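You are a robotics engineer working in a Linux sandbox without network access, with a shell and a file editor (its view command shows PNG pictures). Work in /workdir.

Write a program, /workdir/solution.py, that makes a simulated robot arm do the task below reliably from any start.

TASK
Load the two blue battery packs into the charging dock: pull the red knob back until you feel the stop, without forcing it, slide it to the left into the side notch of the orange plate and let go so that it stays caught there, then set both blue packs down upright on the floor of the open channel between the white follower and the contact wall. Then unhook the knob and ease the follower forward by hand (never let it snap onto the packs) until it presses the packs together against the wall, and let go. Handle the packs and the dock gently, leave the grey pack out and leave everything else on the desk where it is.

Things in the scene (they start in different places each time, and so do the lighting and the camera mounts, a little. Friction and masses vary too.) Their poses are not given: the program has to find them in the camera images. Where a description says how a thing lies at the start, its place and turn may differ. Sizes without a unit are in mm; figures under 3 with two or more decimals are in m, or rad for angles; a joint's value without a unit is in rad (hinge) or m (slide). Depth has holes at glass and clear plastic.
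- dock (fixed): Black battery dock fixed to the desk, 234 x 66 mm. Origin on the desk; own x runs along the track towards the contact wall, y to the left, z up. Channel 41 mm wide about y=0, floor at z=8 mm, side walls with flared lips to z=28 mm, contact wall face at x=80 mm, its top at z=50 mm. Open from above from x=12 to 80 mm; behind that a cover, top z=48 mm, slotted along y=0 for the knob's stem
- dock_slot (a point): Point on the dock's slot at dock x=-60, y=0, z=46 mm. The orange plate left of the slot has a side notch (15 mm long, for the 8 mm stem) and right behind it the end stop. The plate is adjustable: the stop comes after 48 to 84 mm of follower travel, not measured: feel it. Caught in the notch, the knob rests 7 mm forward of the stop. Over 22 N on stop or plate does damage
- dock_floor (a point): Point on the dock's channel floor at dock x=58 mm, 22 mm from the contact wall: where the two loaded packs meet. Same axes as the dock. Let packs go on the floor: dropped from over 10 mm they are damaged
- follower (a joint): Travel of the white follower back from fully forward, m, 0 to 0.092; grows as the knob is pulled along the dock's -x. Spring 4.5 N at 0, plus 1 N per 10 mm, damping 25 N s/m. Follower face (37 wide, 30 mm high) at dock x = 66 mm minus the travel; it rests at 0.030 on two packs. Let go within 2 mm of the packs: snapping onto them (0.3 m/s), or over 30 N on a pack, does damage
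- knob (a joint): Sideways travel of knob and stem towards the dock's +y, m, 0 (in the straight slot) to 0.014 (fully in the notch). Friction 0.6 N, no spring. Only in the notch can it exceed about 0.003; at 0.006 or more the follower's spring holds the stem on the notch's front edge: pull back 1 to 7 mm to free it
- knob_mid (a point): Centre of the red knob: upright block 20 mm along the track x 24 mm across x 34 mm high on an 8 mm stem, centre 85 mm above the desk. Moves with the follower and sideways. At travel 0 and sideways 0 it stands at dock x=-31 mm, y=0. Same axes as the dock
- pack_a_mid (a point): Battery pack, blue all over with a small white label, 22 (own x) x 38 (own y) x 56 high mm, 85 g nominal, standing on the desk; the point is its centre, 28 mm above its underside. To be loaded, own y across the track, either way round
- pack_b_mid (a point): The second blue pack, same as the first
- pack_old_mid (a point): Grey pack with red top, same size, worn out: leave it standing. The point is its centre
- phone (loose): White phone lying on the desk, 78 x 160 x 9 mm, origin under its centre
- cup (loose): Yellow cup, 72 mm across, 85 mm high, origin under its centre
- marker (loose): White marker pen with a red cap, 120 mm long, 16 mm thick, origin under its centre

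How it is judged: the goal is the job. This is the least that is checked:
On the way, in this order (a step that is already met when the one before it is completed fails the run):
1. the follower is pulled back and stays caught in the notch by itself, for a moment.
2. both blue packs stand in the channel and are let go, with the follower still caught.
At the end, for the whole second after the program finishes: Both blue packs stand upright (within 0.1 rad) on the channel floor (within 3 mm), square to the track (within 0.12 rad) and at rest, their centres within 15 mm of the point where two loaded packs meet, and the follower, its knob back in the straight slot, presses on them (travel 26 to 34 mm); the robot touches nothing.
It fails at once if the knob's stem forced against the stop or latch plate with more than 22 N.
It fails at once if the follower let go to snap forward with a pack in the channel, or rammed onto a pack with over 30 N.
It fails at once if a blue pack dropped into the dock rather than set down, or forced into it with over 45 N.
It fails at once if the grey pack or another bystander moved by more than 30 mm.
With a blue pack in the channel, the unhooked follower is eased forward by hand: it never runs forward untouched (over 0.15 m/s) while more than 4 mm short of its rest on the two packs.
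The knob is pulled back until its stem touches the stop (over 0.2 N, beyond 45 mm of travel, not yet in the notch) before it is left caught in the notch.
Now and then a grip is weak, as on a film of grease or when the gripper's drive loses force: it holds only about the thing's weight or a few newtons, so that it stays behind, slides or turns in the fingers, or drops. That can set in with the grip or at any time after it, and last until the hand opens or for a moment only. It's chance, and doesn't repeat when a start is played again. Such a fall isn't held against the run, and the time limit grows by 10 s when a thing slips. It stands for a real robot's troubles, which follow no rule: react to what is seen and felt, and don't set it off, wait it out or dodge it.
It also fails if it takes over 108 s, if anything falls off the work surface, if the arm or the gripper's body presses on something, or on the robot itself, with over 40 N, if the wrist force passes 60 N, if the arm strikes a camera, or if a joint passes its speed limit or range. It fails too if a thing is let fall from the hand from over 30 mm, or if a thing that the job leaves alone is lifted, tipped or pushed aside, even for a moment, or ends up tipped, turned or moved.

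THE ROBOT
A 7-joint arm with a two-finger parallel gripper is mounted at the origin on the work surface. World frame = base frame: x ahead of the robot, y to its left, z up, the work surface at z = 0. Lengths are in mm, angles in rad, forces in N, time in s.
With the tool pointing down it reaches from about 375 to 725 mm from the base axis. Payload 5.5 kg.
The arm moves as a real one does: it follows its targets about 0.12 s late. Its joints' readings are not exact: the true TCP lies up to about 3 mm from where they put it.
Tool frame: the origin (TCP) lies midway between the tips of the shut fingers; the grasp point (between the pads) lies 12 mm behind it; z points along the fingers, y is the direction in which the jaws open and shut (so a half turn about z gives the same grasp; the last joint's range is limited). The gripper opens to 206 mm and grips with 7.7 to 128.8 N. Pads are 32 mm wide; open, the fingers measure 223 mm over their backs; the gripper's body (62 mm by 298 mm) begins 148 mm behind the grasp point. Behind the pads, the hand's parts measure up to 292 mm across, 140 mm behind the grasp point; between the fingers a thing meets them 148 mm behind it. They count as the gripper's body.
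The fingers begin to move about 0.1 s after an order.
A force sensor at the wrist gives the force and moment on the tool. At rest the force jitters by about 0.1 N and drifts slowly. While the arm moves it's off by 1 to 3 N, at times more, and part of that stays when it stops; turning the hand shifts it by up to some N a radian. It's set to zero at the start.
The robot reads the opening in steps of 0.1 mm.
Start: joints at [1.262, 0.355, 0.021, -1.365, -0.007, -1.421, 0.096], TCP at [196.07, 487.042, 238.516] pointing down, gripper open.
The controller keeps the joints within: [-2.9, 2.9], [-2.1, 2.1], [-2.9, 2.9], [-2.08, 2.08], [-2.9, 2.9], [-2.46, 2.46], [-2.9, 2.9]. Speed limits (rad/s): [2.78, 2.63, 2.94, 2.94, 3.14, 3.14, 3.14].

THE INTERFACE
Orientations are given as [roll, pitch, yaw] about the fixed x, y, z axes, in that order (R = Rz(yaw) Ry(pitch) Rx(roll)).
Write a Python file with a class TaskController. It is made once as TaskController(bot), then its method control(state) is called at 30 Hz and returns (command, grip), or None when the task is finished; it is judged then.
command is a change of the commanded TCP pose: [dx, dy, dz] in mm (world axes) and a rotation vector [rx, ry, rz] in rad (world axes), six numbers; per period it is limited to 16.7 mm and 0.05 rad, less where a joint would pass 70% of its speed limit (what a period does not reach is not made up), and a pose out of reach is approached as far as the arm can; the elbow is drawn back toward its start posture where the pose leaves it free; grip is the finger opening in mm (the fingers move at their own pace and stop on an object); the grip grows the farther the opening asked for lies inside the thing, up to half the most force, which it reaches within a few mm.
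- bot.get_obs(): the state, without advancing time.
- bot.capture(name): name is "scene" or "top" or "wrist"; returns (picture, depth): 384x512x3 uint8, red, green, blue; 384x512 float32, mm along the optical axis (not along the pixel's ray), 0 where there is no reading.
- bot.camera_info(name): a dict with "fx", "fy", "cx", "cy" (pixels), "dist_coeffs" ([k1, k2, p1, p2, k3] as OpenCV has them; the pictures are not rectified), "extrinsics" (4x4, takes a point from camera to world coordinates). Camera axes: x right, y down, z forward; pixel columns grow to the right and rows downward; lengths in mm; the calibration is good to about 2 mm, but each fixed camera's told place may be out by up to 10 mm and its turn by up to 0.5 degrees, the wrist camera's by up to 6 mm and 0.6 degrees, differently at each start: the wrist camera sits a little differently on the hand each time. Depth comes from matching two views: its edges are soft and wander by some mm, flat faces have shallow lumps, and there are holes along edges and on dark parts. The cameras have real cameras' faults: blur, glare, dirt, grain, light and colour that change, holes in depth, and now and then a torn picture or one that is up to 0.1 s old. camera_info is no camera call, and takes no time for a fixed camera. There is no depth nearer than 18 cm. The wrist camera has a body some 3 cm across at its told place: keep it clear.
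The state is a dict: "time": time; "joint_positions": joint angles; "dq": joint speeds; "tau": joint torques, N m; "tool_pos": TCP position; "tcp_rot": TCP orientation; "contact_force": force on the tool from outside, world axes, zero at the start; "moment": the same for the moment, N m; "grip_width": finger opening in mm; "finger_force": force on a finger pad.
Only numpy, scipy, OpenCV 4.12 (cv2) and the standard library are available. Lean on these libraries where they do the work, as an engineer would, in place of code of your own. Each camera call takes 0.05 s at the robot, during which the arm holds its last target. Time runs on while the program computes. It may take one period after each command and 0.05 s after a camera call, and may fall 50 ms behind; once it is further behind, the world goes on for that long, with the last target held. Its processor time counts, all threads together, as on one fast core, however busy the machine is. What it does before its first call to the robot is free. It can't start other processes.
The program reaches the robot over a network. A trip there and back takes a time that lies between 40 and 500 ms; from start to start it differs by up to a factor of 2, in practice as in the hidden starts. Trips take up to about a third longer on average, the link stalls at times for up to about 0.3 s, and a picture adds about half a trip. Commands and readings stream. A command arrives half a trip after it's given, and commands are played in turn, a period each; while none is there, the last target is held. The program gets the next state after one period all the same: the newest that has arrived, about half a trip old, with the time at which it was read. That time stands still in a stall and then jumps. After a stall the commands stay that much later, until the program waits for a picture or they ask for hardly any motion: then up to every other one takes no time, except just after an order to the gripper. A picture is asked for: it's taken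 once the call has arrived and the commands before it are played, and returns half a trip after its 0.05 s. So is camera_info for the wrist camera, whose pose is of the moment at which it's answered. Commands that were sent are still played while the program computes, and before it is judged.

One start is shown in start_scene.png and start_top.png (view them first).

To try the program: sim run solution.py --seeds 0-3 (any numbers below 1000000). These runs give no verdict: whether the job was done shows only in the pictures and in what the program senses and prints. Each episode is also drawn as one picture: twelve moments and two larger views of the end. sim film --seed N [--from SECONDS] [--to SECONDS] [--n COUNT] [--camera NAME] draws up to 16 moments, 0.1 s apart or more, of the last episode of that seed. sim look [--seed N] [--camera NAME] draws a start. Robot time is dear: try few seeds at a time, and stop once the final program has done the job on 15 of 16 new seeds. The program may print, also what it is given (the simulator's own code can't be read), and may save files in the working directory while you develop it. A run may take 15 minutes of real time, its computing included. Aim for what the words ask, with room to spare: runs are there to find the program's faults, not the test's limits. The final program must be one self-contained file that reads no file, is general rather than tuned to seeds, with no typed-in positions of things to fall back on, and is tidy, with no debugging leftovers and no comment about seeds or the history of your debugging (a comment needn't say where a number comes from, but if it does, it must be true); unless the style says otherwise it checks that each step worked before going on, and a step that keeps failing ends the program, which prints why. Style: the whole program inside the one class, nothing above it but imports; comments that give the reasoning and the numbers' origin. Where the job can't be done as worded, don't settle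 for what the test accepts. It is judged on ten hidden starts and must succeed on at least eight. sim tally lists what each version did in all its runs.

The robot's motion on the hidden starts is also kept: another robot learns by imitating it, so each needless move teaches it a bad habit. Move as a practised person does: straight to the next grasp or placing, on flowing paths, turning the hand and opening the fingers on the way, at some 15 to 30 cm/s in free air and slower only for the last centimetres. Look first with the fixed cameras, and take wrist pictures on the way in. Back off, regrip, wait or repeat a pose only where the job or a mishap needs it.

View /workdir/start_scene.png

View /workdir/start_top.png

```bash
cd /workdir; ls -la; sim --help; sim run --help; sim film --help; sim look --help; nproc; python3 -c "import matplotlib; print(1)"
```

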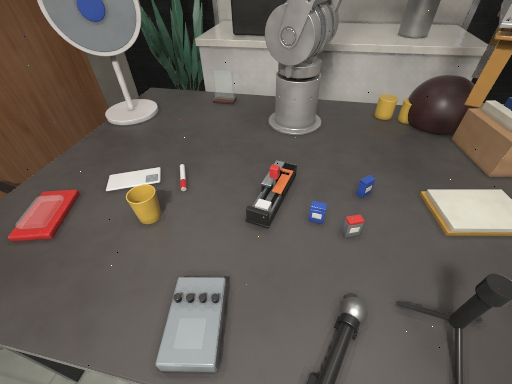

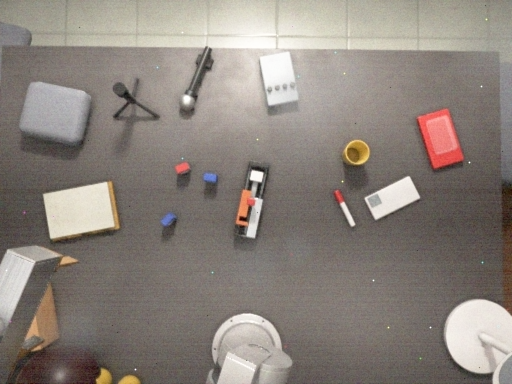

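```text
total 560
drwxr-xr-x  3 agent agent   4096 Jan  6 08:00 .
drwxr-xr-x 23 root  root    4096 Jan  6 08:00 ..
drwxr-xr-x  2 agent agent   4096 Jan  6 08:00 pics
-rw-r--r--  1 agent agent 235886 Jan  1  1970 start_scene.png
-rw-r--r--  1 agent agent 319646 Jan  1  1970 start_top.png
usage: sim [-h] {run,look,film,tally} ...

positional arguments:
  {run,look,film,tally}

options:
  -h, --help            show this help message and exit
usage: sim run [-h] [--seeds SEEDS] [--film] program

positional arguments:
  program

options:
  -h, --help     show this help message and exit
  --seeds SEEDS
  --film
usage: sim film [-h] [--seed SEED] [--from START] [--to STOP] [--n N]
                [--camera CAMERA]

options:
  -h, --help       show this help message and exit
  --seed SEED
  --from START
  --to STOP
  --n N
  --camera CAMERA
usage: sim look [-h] [--seed SEED] [--camera CAMERA]

options:
  -h, --help       show this help message and exit
  --seed SEED
  --camera CAMERA
4
Traceback (most recent call last):
  File "<string>", line 1, in <module>
    import matplotlib; print(1)
    ^^^^^^^^^^^^^^^^^
ModuleNotFoundError: No module named 'matplotlib'
```

```bash
cd /workdir; mkdir -p d; cat > probe.py <<'E'
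import numpy as np, pickle, time, os
class TaskController:
    def __init__(s, bot):
        s.bot=bot; s.n=0
    def control(s, st):
        if s.n==0:
            print(st)
            out={}
            for c in ['top','scene','wrist']:
                i=s.bot.camera_info(c); 
                out[c]=(i,[s.bot.capture(c) for k in range(2)])
                print(c,i, s.bot.get_obs()['time'])
            out['st']=st
            k=len([f for f in os.listdir('/workdir/d') if f.startswith('p')])
            pickle.dump(out,open('/workdir/d/p%d_%d.pkl'%(k,os.getpid()),'wb'))
        s.n+=1
        if s.n>2: return None
        return np.zeros(6), 206
E
sim run probe.py --seeds 0; ls d pics; for s in 1 2 3; do sim look --seed $s --camera top; done
```

```text
seed 0: ran (2.87 s)
  peaks (forces smoothed over 0.04 s; joint_speed as a share of its limit): {'wrist_N': 0.06, 'joint_speed': 0.0}
  printed:
    {'time': 0.0, 'joint_positions': array([ 1.26249632,  0.35517221,  0.02126452, -1.36592982, -0.0073335 ,
           -1.42151023,  0.09550682]), 'dq': array([-1.67730555e-03, -6.61437180e-04, -1.60827577e-03,  5.36539147e-04,
            1.09572518e-03,  1.50606717e-03,  8.71558066e-05]), 'tau': array([-5.72769204e-02, -7.33244379e+01, -3.55787738e+00,  2.88359617e+01,
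           -2.11638030e+00,  2.49161472e-02,  5.52557557e-02]), 'tool_pos': array([195.89311784, 486.67315983, 238.10241194]), 'tcp_rot': array([-3.14153973e+00,  9.51130705e-04,  1.18802487e+00]), 'contact_force': array([0., 0., 0.]), 'moment': array([-0.00301075, -0.00194746, -0.00452864]), 'finger_force': 0.0, 'grip_width': 205.653}
    top {'fx': 428.224, 'fy': 428.224, 'cx': 255.5, 'cy': 191.5, 'dist_coeffs': array([0., 0., 0., 0., 0.]), 'extrinsics': array([[-1.01999175e-02, -9.98153218e-01,  5.98841839e-02,
             4.34619774e+02],
           [-9.99946892e-01,  1.00932609e-02, -2.08327066e-03,
            -4.61176640e+01],
           [ 1.47499662e-03, -5.99022528e-02, -9.98203158e-01,
             1.34057663e+03],
           [ 0.00000000e+00,  0.00000000e+00,  0.00000000e+00,
             1.00000000e+00]])} 0.3833
    scene {'fx': 263.04, 'fy': 263.04, 'cx': 255.5, 'cy': 191.5, 'dist_coeffs': array([-0.0076,  0.0103,  0.    ,  0.    ,  0.    ]), 'extrinsics': array([[-2.26275017e-01,  6.55092125e-01, -7.20870255e-01,
             1.01019363e+03],
           [ 9.74013487e-01,  1.59666236e-01, -1.60637540e-01,
             7.93022178e+01],
           [ 9.86625294e-03, -7.38485613e-01, -6.74197045e-01,
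             5.56167891e+02],
           [ 0.00000000e+00,  0.00000000e+00,  0.00000000e+00,
             1.00000000e+00]])} 0.825
    wrist {'fx': 346.74133333333333, 'fy': 347.648, 'cx': 255.5, 'cy': 191.5, 'dist_coeffs': array([-0.04536,  0.055  ,  0.     ,  0.     ,  0.     ]), 'extrinsics': array([[ 9.27456000e-01, -3.66593053e-01, -7.37217829e-02,
             2.40709247e+02],
           [-3.73930769e-01, -9.09813850e-01, -1.80040381e-01,
             5.46696248e+02],
           [-1.07154594e-03,  1.94546375e-01, -9.80892736e-01,
             4.94450414e+02],
           [ 0.00000000e+00,  0.00000000e+00,  0.00000000e+00,
             1.00000000e+00]])} 1.3833
seed 0 drawn, picture: /workdir/pics/film_1_0.png
1 run
d:
p0_864.pkl

pics:
film_1_0.png
picture: /workdir/pics/look_1.png
picture: /workdir/pics/look_2.png
picture: /workdir/pics/look_3.png
```

```bash
cd /workdir; cat > v.py <<'E'
import pickle,cv2,numpy as np,glob
o=pickle.load(open(glob.glob('d/p0*')[0],'rb'))
rows=[]
for c in ['top','scene','wrist']:
    i,caps=o[c]; im,d=caps[0]
    E=i['extrinsics'];v,u=np.mgrid[:384,:512]
    P=np.stack([(u-i['cx'])/i['fx']*d,(v-i['cy'])/i['fy']*d,d],-1)@E[:3,:3].T+E[:3,3]
    z=cv2.applyColorMap(np.clip((P[...,2]+20)*2,0,255).astype(np.uint8),cv2.COLORMAP_TURBO); z[d==0]=0
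    rows.append(np.hstack([im[...,::-1],z]))
cv2.imwrite('pics/a.png',np.vstack(rows))
E
python3 v.py; python3 -c "
import cv2,numpy as np
a=[cv2.imread('/workdir/pics/look_%d.png'%i) for i in (1,2,3)];print(a[0].shape);cv2.imwrite('/workdir/pics/b.png',np.hstack(a))"
```

View /workdir/pics/a.png

View /workdir/pics/b.png

View /workdir/pics/film_1_0.png

```text
(384, 512, 3)
```

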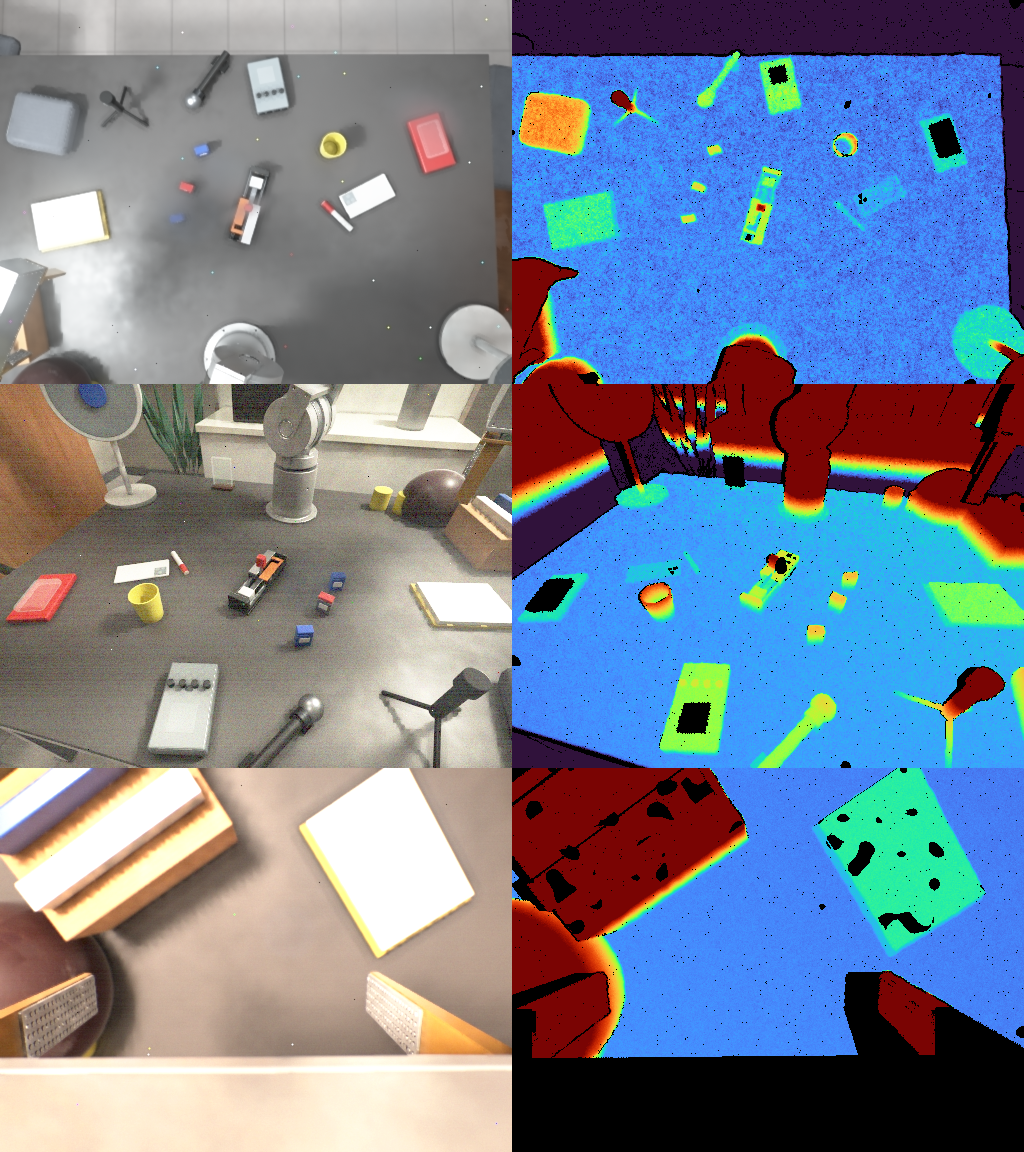

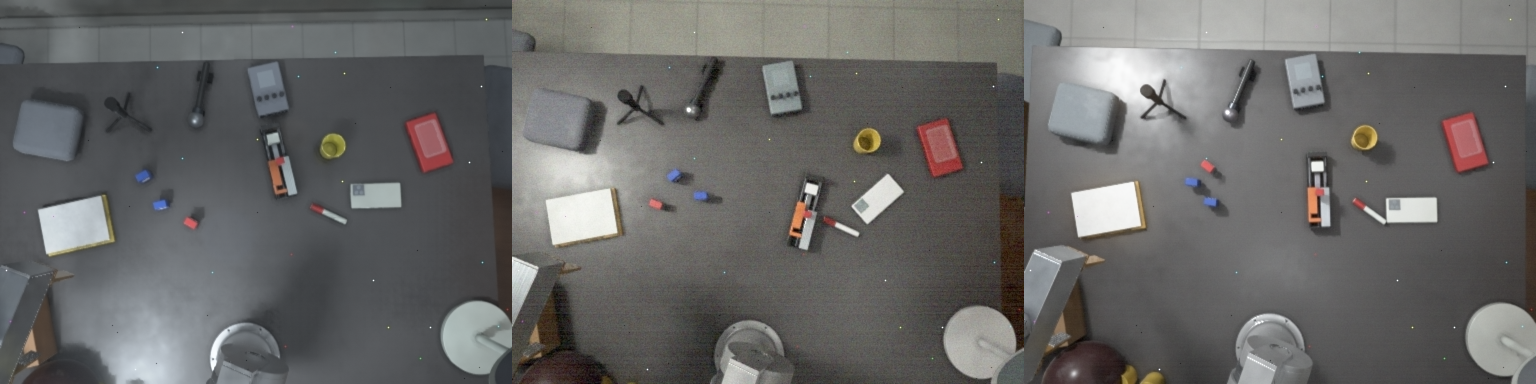

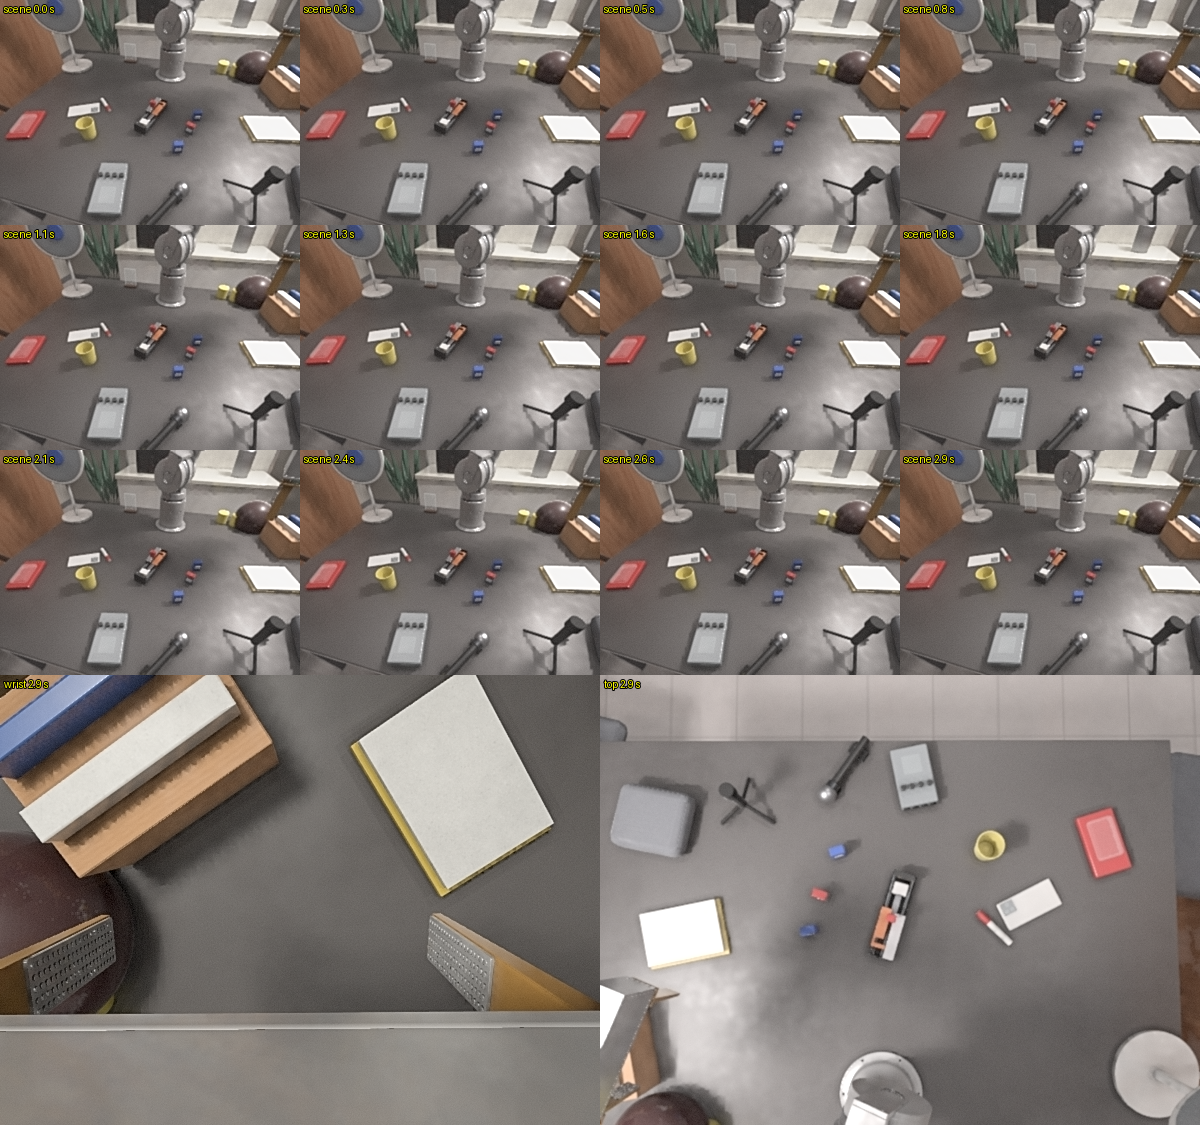

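```bash
cd /workdir; cat > probe.py <<'E'
import numpy as np, pickle, os, cv2
from scipy.spatial.transform import Rotation as Rot
from scipy import ndimage as ndi
class TaskController:
    def __init__(s, bot):
        s.bot=bot; s.g=s.run(); s.grip=206; s.log=[]; s.out={}
    def control(s, st):
        s.st=st
        try: c=next(s.g)
        except StopIteration:
            s.out['log']=s.log
            pickle.dump(s.out,open('/workdir/d/q_%d.pkl'%os.getpid(),'wb')); print(os.getpid()); return None
        s.log.append((st,s.p.copy(),s.yaw,s.grip))
        return c,s.grip
    def move(s,p,yaw,T):
        p0=s.p.copy();y0=s.yaw;n=int(T*30)
        for k in range(1,n+1):
            u=k/n;u=u**3*(10-15*u+6*u*u)
            q=p0+(np.array(p)-p0)*u;y=y0+(yaw-y0)*u
            c=np.r_[q-s.p,0,0,y-s.yaw];s.p=q;s.yaw=y
            yield c
    def hold(s,n):
        for k in range(n): yield np.zeros(6)
    def snap(s,name):
        yield from s.hold(8)
        s.out[name]=(s.bot.camera_info('wrist'),[s.bot.capture('wrist')],s.bot.get_obs())
    def run(s):
        s.p=s.st['tool_pos'].copy(); s.yaw=s.st['tcp_rot'][2]
        for c in ['top','scene','wrist']:
            s.out[c]=(s.bot.camera_info(c),[s.bot.capture(c)],s.bot.get_obs())
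        i,[(im,d)],_=s.out['top']
        E=i['extrinsics'];v,u=np.mgrid[:384,:512]
        P=np.stack([(u-i['cx'])/i['fx']*d,(v-i['cy'])/i['fy']*d,d],-1)@E[:3,:3].T+E[:3,3]
        z=P[...,2]-np.median(P[100:300,100:400,2])
        m=(d>0)&(z>18)&(z<120)&(P[...,0]>330)&(P[...,0]<760)&(abs(P[...,1])<330)
        L,n=ndi.label(m); B=[]
        for k in range(1,n+1):
            Q=P[L==k]
            if len(Q)<25: continue
            r=cv2.minAreaRect(Q[:,:2].astype(np.float32)); col=im[L==k].mean(0)
            print(np.round(r[0]),np.round(r[1]),round(r[2]),col.round()); B.append((r,col,Q))
        r,_,Q=max([b for b in B if abs(b[0][0][1])<170],key=lambda b:max(b[0][1]))
        a=np.radians(r[2])+(0 if r[1][0]>r[1][1] else np.pi/2); a=(a+np.pi/2)%np.pi-np.pi/2
        c=np.array(r[0]); ex=np.array([np.cos(a),np.sin(a)])
        s.grip=50
        yield from s.move([*(c-10*ex),150],a+np.pi/2,3)
        yield from s.snap('w1')
        yield from s.move([*(c-10*ex),120],a+np.pi/2,.7)
        s.grip=20
        yield from s.snap('w2')
        s.grip=38
        yield from s.move([*(c+70*ex),125],a,2)
        yield from s.snap('w3')
        b=max([b for b in B if max(b[0][1])<60],key=lambda b:b[1][2]-b[1][0])
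        s.grip=60
        yield from s.move([*b[0][0],110],a,2)
        yield from s.snap('w4')
E
sim run probe.py --seeds 0-3
```

```text
seed 0: ran (12.18 s)
  peaks (forces smoothed over 0.04 s; joint_speed as a share of its limit): {'wrist_N': 1.17, 'joint_speed': 0.41}
  printed:
    [746. 316.] [31. 11.] 55 [91. 92. 92.]
    [ 658. -288.] [77. 79.] 3 [228. 221. 127.]
    [646. 116.] [31. 44.] 18 [123. 151. 216.]
    [556. -55.] [62. 67.] 74 [168. 170. 171.]
    [531. 164.] [44. 26.] 71 [200. 121. 122.]
    [437. -17.] [ 70. 169.] 73 [200. 177. 168.]
    [434. 195.] [26. 45.] 12 [118. 129. 160.]
    2082
seed 1: ran (12.12 s)
  peaks (forces smoothed over 0.04 s; joint_speed as a share of its limit): {'wrist_N': 1.83, 'joint_speed': 0.47}
  printed:
    [753. -74.] [15. 70.] 1 [ 92. 100. 109.]
    [737. 157.] [43. 49.] 4 [83. 89. 95.]
    [673. -87.] [101.  64.] 11 [ 95. 102. 103.]
    [ 646. -272.] [69. 85.] 74 [140. 139.  75.]
    [ 556. -111.] [149.  71.] 11 [139. 120. 114.]
    [566. 318.] [31. 36.] 30 [ 69.  90. 145.]
    [473. 268.] [29. 46.] 12 [ 83. 107. 172.]
    [414. 176.] [44. 28.] 59 [175.  97. 101.]
    2086
seed 2: ran (13.29 s)
  peaks (forces smoothed over 0.04 s; joint_speed as a share of its limit): {'wrist_N': 1.65, 'joint_speed': 0.45}
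  printed:
    [753. 196.] [14. 40.] 1 [81. 81. 78.]
    [ 671. -323.] [50. 12.] 5 [155. 140.  85.]
    [564. 247.] [32. 42.] 44 [ 84.  96. 139.]
    [ 458. -168.] [ 74. 241.] 76 [135. 116. 106.]
    [502. 162.] [22. 48.] 2 [ 77.  94. 145.]
    [475. 298.] [48. 28.] 79 [147.  91.  87.]
    2084
seed 3: ran (13.02 s)
  peaks (forces smoothed over 0.04 s; joint_speed as a share of its limit): {'wrist_N': 1.63, 'joint_speed': 0.49}
  printed:
    [733. 138.] [53. 52.] 88 [165. 164. 168.]
    [741. 312.] [38. 10.] 59 [108. 108. 108.]
    [755. -77.] [10. 28.] 2 [132. 135. 138.]
    [ 667. -288.] [79. 80.] 2 [228. 208. 125.]
    [ 575. -137.] [65. 95.] 84 [176. 176. 176.]
    [564. 201.] [47. 25.] 56 [227. 157. 159.]
    [ 536. -169.] [ 8. 32.] 83 [173. 172. 176.]
    [515. 249.] [23. 46.] 0 [144. 171. 223.]
    [ 452. -150.] [144.  72.] 3 [229. 207. 187.]
    [454. 187.] [44. 25.] 80 [139. 167. 220.]
    2085
seed 0 drawn, picture: /workdir/pics/film_5_0.png
seed 1 drawn, picture: /workdir/pics/film_5_1.png
seed 2 drawn, picture: /workdir/pics/film_5_2.png
seed 3 drawn, picture: /workdir/pics/film_5_3.png
4 run
```

```bash
cd /workdir; mv d/q_2082.pkl d/q0.pkl; mv d/q_2086.pkl d/q1.pkl; mv d/q_2084.pkl d/q2.pkl; mv d/q_2085.pkl d/q3.pkl
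cat > lib.py <<'E'
import pickle,cv2,numpy as np,glob
def cloud(i,d):
    K=np.array([[i['fx'],0,i['cx']],[0,i['fy'],i['cy']],[0,0,1]])
    v,u=np.mgrid[:384,:512]
    r=cv2.undistortPoints(np.stack([u,v],-1).reshape(-1,1,2).astype(float),K,i['dist_coeffs']).reshape(384,512,2)
    E=i['extrinsics']
    return np.dstack([r*d[...,None],d])@E[:3,:3].T+E[:3,3]
def zc(P,d,lo=-10,k=2):
    z=cv2.applyColorMap(np.clip((P[...,2]-lo)*k,0,255).astype(np.uint8),cv2.COLORMAP_TURBO); z[d==0]=0; return z
E
cat > v.py <<'E'
from lib import *
for s in (0,2):
  o=pickle.load(open('d/q%d.pkl'%s,'rb'))
  rows=[]
  for c in ['w1','w2','w3','w4']:
    i,caps,st=o[c]; im,d=caps[0]
    rows.append(np.hstack([im[...,::-1],zc(cloud(i,d),d)]))
  cv2.imwrite('pics/a%d.png'%s,np.vstack([np.hstack(rows[:2]),np.hstack(rows[2:])]))
E
python3 v.py
```

View /workdir/pics/a0.png

View /workdir/pics/a2.png

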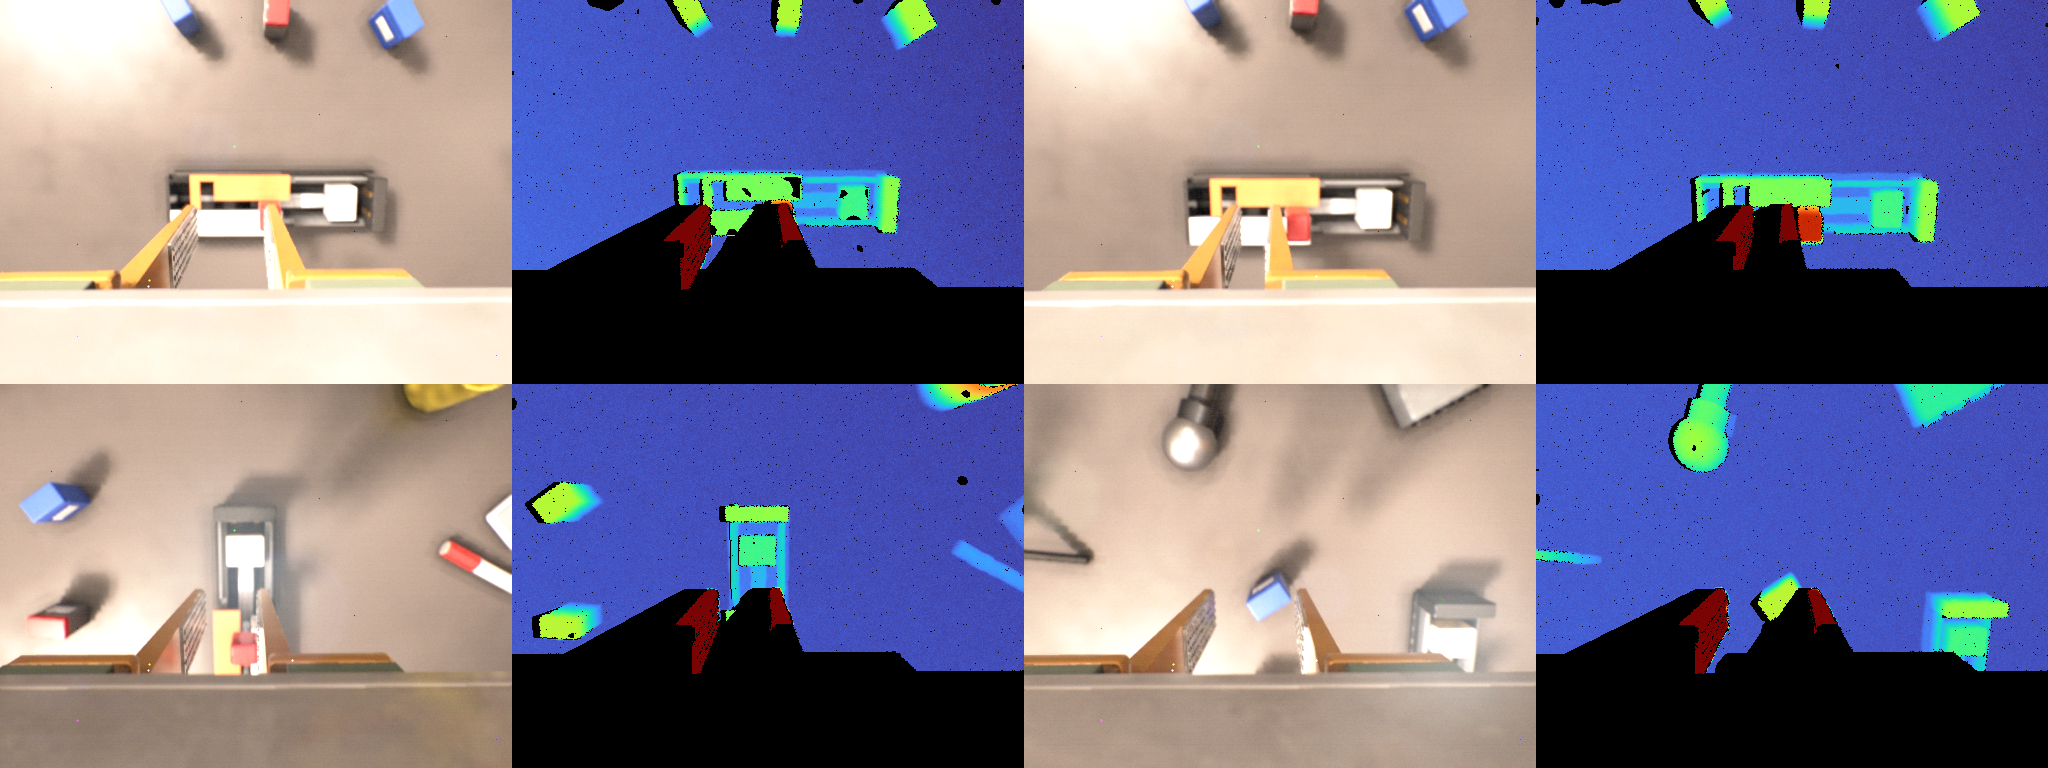

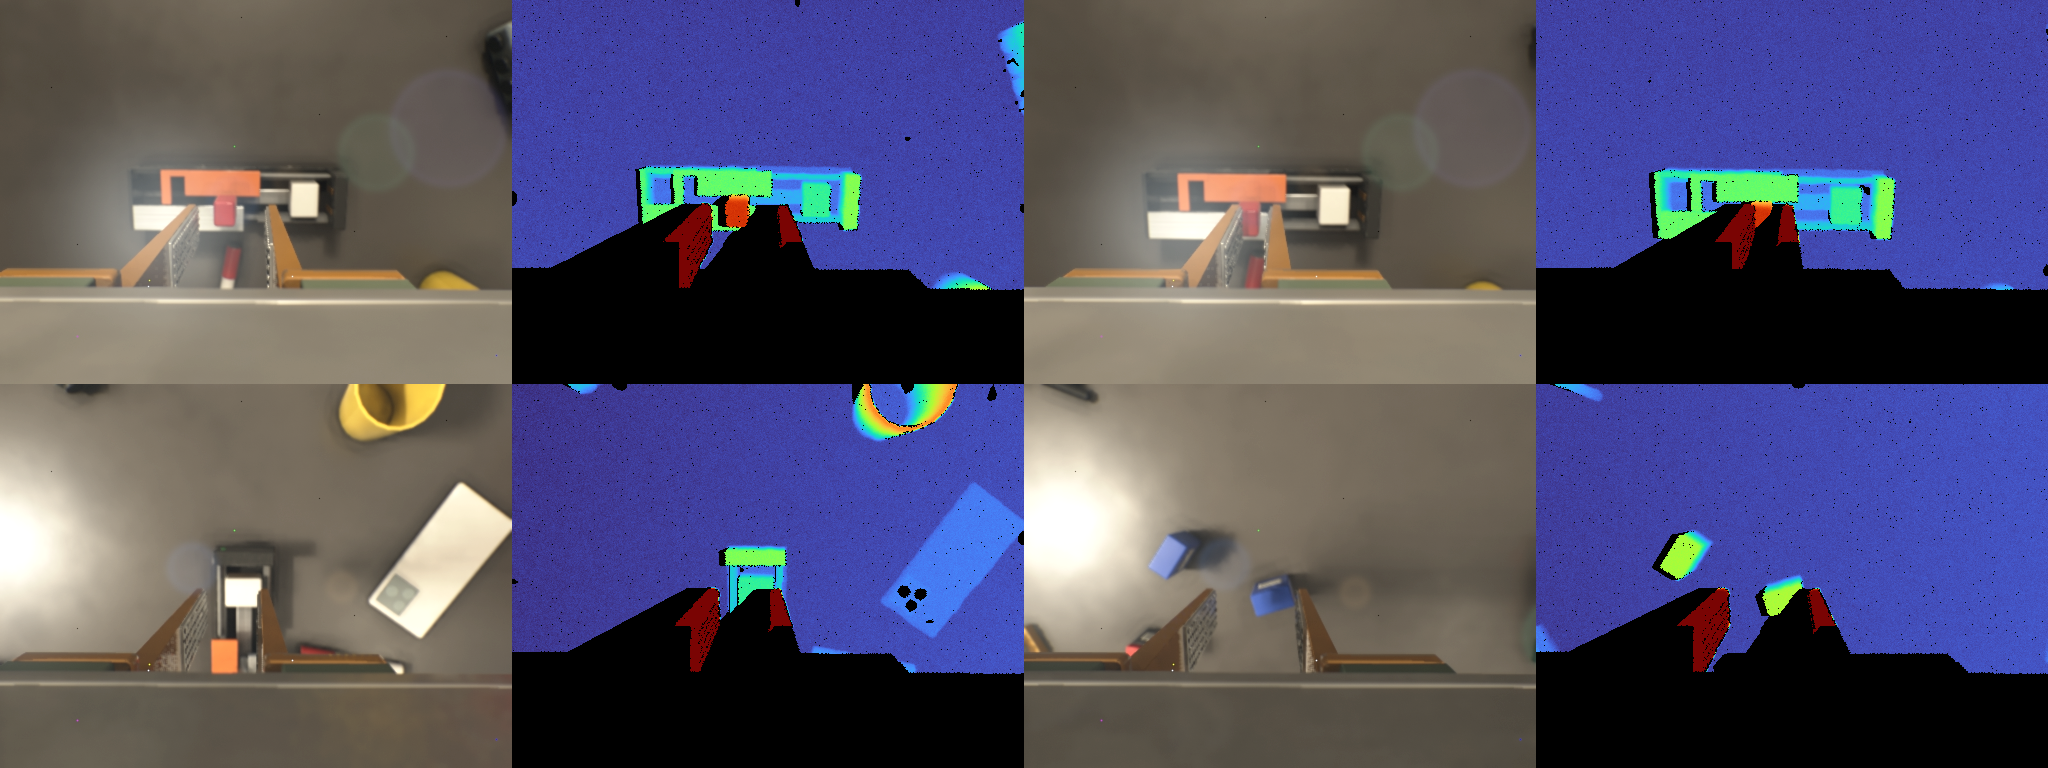

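```bash
cd /workdir; cat > v.py <<'E'
from lib import *
from scipy.spatial.transform import Rotation as Rot
np.set_printoptions(precision=2,suppress=True,linewidth=170)
tiles=[]
for s in range(4):
  o=pickle.load(open('d/q%d.pkl'%s,'rb'))
  for c in ['wrist','w1','w2','w3','w4']:
    i,caps,st=o[c]; im,d=caps[0]
    T=np.eye(4);T[:3,:3]=Rot.from_euler('xyz',st['tcp_rot']).as_matrix();T[:3,3]=st['tool_pos']
    H=np.linalg.inv(T)@i['extrinsics']
    P=cloud(i,d); m=(d>0)&(abs(P[...,2])<10); Q=P[m][::7]
    for _ in range(3):
        A=np.c_[Q[:,:2]-st['tool_pos'][:2],np.ones(len(Q))];w=np.linalg.lstsq(A,Q[:,2],rcond=None)[0];r=Q[:,2]-A@w;Q=Q[abs(r)<2.5*r.std()]
    Pt=cloud(dict(i,extrinsics=H),d); f=(d>0)&(Pt[...,2]<8)&(Pt[...,2]>-45)&(abs(Pt[...,0])<30)
    F=Pt[f]; out=[]
    for sg in (-1,1):
        G=F[(F[:,1]*sg>0)&(abs(abs(F[:,1])-st['grip_width']/2)<20)]
        out+= [np.percentile(G[:,0],97),np.percentile(G[:,1]*sg,5)-st['grip_width']/2,np.percentile(G[:,2],99)]
    print(s,c,H[:3,3],Rot.from_matrix(H[:3,:3]).as_euler('xyz',degrees=True),'plane',np.degrees(w[:2]),round(w[2],1),round(r.std(),2),'w',st['grip_width'],np.array(out), i['fx'],i['dist_coeffs'][:2])
    if c=='w1': tiles.append(np.vstack([cv2.resize(x[160:300,120:400],None,fx=3,fy=3,interpolation=cv2.INTER_CUBIC) for x in (im[...,::-1],)]))
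cv2.imwrite('pics/a.png',np.vstack([np.hstack(tiles[:2]),np.hstack(tiles[2:])]))
for st,p,y,g in o['log'][::6]: print(round(st['time'],2),p,st['tool_pos']-p,round(st['tcp_rot'][2]-y,4),st['contact_force'],g,st['grip_width'])
E
python3 v.py
```

View /workdir/pics/a.png

```text
0 wrist [  72.17   19.14 -256.42] [-11.16  -0.06  90.03] plane [-0.36 -0.18] 1.9 0.97 w 205.653 [12.17 -1.07  2.12 12.79 -0.09 -2.35] 346.74133333333333 [-0.05  0.06]
0 w1 [  72.89   19.22 -256.26] [-11.14  -0.07  89.96] plane [-0.72 -0.23] 2.0 0.84 w 49.98 [13.34 -0.9   0.75 13.43  1.52  3.74] 346.74133333333333 [-0.05  0.06]
0 w2 [  72.11   19.41 -256.94] [-11.18   0.02  89.96] plane [-0.66 -0.31] 2.4 0.8 w 19.992 [12.34 -1.2   2.23 13.    2.6   7.1 ] 346.74133333333333 [-0.05  0.06]
0 w3 [  73.51   18.4  -255.65] [-11.12   0.01  89.99] plane [-0.22  0.29] 1.1 0.8 w 38.07299999999999 [14.1  -0.42 -2.13 14.09  1.19  5.28] 346.74133333333333 [-0.05  0.06]
0 w4 [  72.03   17.02 -256.94] [-11.06  -0.09  89.87] plane [-0.04  0.29] 2.3 0.77 w 59.976 [12.73  1.42 -0.35 12.92 -0.83  5.  ] 346.74133333333333 [-0.05  0.06]
1 wrist [  72.17   19.13 -256.42] [-11.16  -0.06  90.03] plane [-0.06 -0.35] 1.2 1.0 w 205.653 [12.89  4.26 -0.46 13.55 -5.12 -2.34] 346.74133333333333 [-0.05  0.06]
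1 w1 [  72.81   18.71 -256.83] [-11.18  -0.03  89.95] plane [-0.32 -0.48] 1.3 0.84 w 49.98 [13.86  4.76  0.15 14.39 -3.93  5.05] 346.74133333333333 [-0.05  0.06]
1 w2 [  72.08   19.36 -257.27] [-11.21   0.03  90.03] plane [-0.27 -0.47] 1.6 0.8 w 19.992 [12.96  4.41 -0.3  13.52 -2.83  3.33] 346.74133333333333 [-0.05  0.06]
1 w3 [  73.63   18.99 -256.44] [-11.06   0.03  89.97] plane [-0.33 -0.12] 1.5 0.8 w 38.07299999999999 [15.25  4.39 -0.63 15.69 -3.55  0.46] 346.74133333333333 [-0.05  0.06]
1 w4 [  71.68   18.92 -257.13] [-11.12  -0.07  89.99] plane [-0.23 -0.14] 1.5 0.78 w 59.976 [12.95  4.85  1.46 13.38 -4.02  6.6 ] 346.74133333333333 [-0.05  0.06]
2 wrist [  72.17   19.13 -256.43] [-11.16  -0.06  90.03] plane [ 0.34 -0.35] -0.5 1.0 w 205.653 [12.13 -0.97  1.13 11.18 -0.14 -2.16] 346.74133333333333 [-0.05  0.06]
2 w1 [  72.77   20.15 -255.66] [-11.21  -0.08  89.93] plane [-0.07 -0.32] -0.9 0.85 w 49.98 [12.17 -2.08  2.96 12.27  2.41  5.78] 346.74133333333333 [-0.05  0.06]
2 w2 [  72.13   19.71 -255.51] [-11.21  -0.15  90.03] plane [-0.04 -0.32] -0.5 0.8 w 19.992 [12.03 -1.01  1.7  11.97  2.2   2.75] 346.74133333333333 [-0.05  0.06]
2 w3 [  73.8    18.88 -255.79] [-11.1    0.02  89.98] plane [-0.31 -0.44] -1.3 0.84 w 38.07299999999999 [14.05 -0.84  2.   13.96  1.74  1.37] 346.74133333333333 [-0.05  0.06]
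2 w4 [  71.22   17.75 -256.72] [-11.11  -0.09  89.86] plane [-0.12 -0.43] -0.4 0.78 w 59.976 [10.95  0.49  2.99 11.35 -0.26  5.01] 346.74133333333333 [-0.05  0.06]
3 wrist [  72.17   19.14 -256.42] [-11.16  -0.06  90.03] plane [-0.2 -0.3] 3.1 0.97 w 205.653 [15.74  0.47 -2.54 15.71 -1.28 -4.7 ] 346.74133333333333 [-0.05  0.06]
3 w1 [  72.5    20.   -255.93] [-11.19  -0.07  89.94] plane [-0.52 -0.45] 3.0 0.83 w 49.98 [16.25 -0.22  5.13 16.47  1.31  5.93] 346.74133333333333 [-0.05  0.06]
3 w2 [  71.99   19.65 -255.86] [-11.19  -0.12  90.03] plane [-0.49 -0.46] 3.4 0.78 w 19.992 [15.84  0.34  1.36 16.21  0.68  3.39] 346.74133333333333 [-0.05  0.06]
3 w3 [  73.81   19.08 -255.72] [-11.13   0.03  89.97] plane [-0.46  0.04] 2.3 0.81 w 38.07299999999999 [17.97  0.21  1.61 17.87  0.54  6.44] 346.74133333333333 [-0.05  0.06]
3 w4 [  71.33   18.   -256.57] [-11.19  -0.04  89.89] plane [-0.32  0.03] 3.2 0.78 w 59.976 [14.95  1.59  1.5  15.14 -0.92 -5.08] 346.74133333333333 [-0.05  0.06]
0.0 [195.89 486.67 238.1 ] [-0.    0.01  0.  ] -0.0 [0. 0. 0.] 50 205.653
1.18 [196.92 484.02 237.73] [-1.02  2.66  0.37] -0.0018 [ 0.02  0.03 -0.2 ] 50 205.653
1.38 [201.78 471.38 235.99] [-5.89 15.29  2.11] -0.0102 [ 0.09 -0.06 -0.  ] 50 181.986
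1.57 [212.31 444.07 232.21] [-15.45  37.45   5.09] -0.0173 [-1.11  0.8  -0.05] 50 131.418
1.77 [229.05 400.62 226.21] [-23.47  60.16   8.43] -0.0376 [-0.07  0.29 -0.07] 50 80.262
1.98 [251.57 342.18 218.14] [-32.25  83.61  11.9 ] -0.0543 [-0.12  0.19  0.11] 50 50.861999999999995
2.17 [278.65 271.9  208.43] [-40.19 103.15  14.59] -0.0669 [-0.8   1.2  -1.13] 50 49.98
2.38 [308.52 194.38 197.72] [-46.74 119.4   16.93] -0.0766 [-0.63  1.1   0.37] 50 49.98
2.58 [339.11 114.99 186.75] [-49.5  124.68  17.67] -0.0802 [-0.58  0.1  -1.15] 50 49.98
2.77 [368.27  39.31 176.29] [-48.64 122.    17.77] -0.0783 [ 0.69 -0.36 -0.39] 50 49.98
2.98 [394.   -27.47 167.06] [-45.63 110.38  17.11] -0.0729 [-0.12 -0.92 -0.99] 50 49.98
3.17 [414.7  -81.19 159.64] [-40.33  91.25  13.42] -0.0642 [-0.36  0.78 -1.03] 50 49.98
3.38 [ 429.37 -119.27  154.38] [-31.33  64.71  10.9 ] -0.0568 [-0.5  -1.53 -0.48] 50 49.98
3.58 [ 437.89 -141.37  151.33] [-21.81  38.57   7.7 ] -0.0418 [-0.83 -0.34 -0.09] 50 49.98
3.77 [ 441.21 -149.98  150.14] [-11.66  15.49   4.76] -0.0258 [ 0.17 -1.11 -0.17] 50 49.98
3.98 [ 441.6  -150.98  150.  ] [-3.27  2.61  2.37] -0.0138 [-0.37 -0.87 -0.03] 50 49.98
4.17 [ 441.6  -150.98  150.  ] [0.31 1.24 0.77] -0.002 [-0.43 -0.08 -0.18] 50 49.98
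4.85 [ 441.6  -150.98  147.26] [0.61 0.56 3.07] 0.0006 [-0.84  0.34 -0.31] 50 49.98
5.05 [ 441.6  -150.98  133.66] [-0.15 -0.05 16.65] -0.0007 [-0.24 -0.21 -0.2 ] 50 49.98
5.25 [ 441.6  -150.98  121.53] [-0.57  0.99 22.89] 0.0003 [-0.02 -0.19  0.  ] 50 49.98
5.45 [ 441.6  -150.98  120.  ] [-0.54  0.67  9.54] -0.0006 [ 0.11 -0.24 -0.27] 20 49.98
5.65 [ 441.6  -150.98  120.  ] [-1.25  0.65 -0.01] -0.0003 [-0.09  0.15 -1.03] 20 49.98
6.32 [ 442.28 -150.95  120.04] [-0.64  0.44  0.11] 0.0135 [-0.23  0.24 -0.17] 38 19.992
6.52 [ 446.22 -150.72  120.29] [-4.21 -0.31  0.32] 0.0877 [-0.64 -0.12  0.  ] 38 33.36899999999999
6.72 [ 454.62 -150.24  120.82] [-11.84  -0.05  -0.32] 0.2128 [-1.06  0.08 -0.64] 38 37.926
6.92 [ 466.95 -149.53  121.59] [-16.4   -2.87   0.68] 0.3398 [ 0.28 -0.55 -0.16] 38 37.926
7.12 [ 481.53 -148.7   122.5 ] [-20.66  -3.83   0.49] 0.4222 [ 0.39  0.07 -1.14] 38 38.07299999999999
7.32 [ 496.11 -147.86  123.41] [-22.24  -3.84   0.28] 0.4539 [-0.64 -0.37 -0.41] 38 38.07299999999999
7.52 [ 508.44 -147.16  124.18] [-19.6   -3.85   0.46] 0.407 [ 0.85 -0.31 -1.32] 38 38.07299999999999
7.72 [ 516.84 -146.68  124.71] [-13.98  -3.7    0.7 ] 0.3012 [ 0.13 -1.27 -0.37] 38 38.07299999999999
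7.92 [ 520.78 -146.45  124.96] [-7.   -3.49  1.07] 0.1671 [ 0.03 -0.99  0.09] 38 38.07299999999999
8.12 [ 521.47 -146.41  125.  ] [-1.35 -3.6   1.69] 0.0518 [ 0.39 -1.57 -0.22] 38 38.07299999999999
8.32 [ 521.47 -146.41  125.  ] [ 0.57 -0.05  1.18] 0.0038 [-0.08 -0.99 -0.24] 38 38.07299999999999
9.0 [ 521.28 -145.52  124.96] [ 0.51 -0.42  0.49] -0.0001 [ 0.28 -0.76 -0.64] 60 38.07299999999999
9.2 [ 519.05 -134.58  124.47] [  2.32 -12.02   1.04] -0.0012 [ 0.01 -1.08 -0.49] 60 40.866
9.4 [ 513.19 -105.79  123.17] [  5.63 -36.13   1.88] -0.0015 [-0.18 -1.05 -0.37] 60 59.535
9.6 [503.69 -59.22 121.08] [ 11.83 -68.7    3.34] -0.0089 [ 0.07 -2.86  0.23] 60 59.976
9.8 [491.73  -0.53 118.43] [ 16.65 -88.86   4.29] -0.0059 [ 0.01 -1.55  0.09] 60 59.976
10.0 [479.1   61.42 115.65] [ 18.36 -98.14   4.77] -0.0053 [ 0.33 -1.72 -1.28] 60 59.976
10.2 [467.78 116.94 113.15] [ 16.98 -92.15   4.59] -0.0034 [-0.3  -0.9  -0.11] 60 59.976
10.4 [459.42 157.99 111.3 ] [ 12.98 -72.3    3.82] -0.0007 [-0.13  0.25 -0.83] 60 59.976
10.6 [454.83 180.49 110.29] [  7.35 -43.96   2.77] 0.0017 [ 0.04 -0.47 -0.63] 60 59.976
10.8 [453.55 186.78 110.01] [ -0.18 -17.25   1.91] 0.0027 [-0.65  0.18 -0.5 ] 60 59.976
11.0 [453.53 186.9  110.  ] [-0.97 -2.32  1.91] 0.0013 [ 0.51 -0.45 -0.35] 60 59.976
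```

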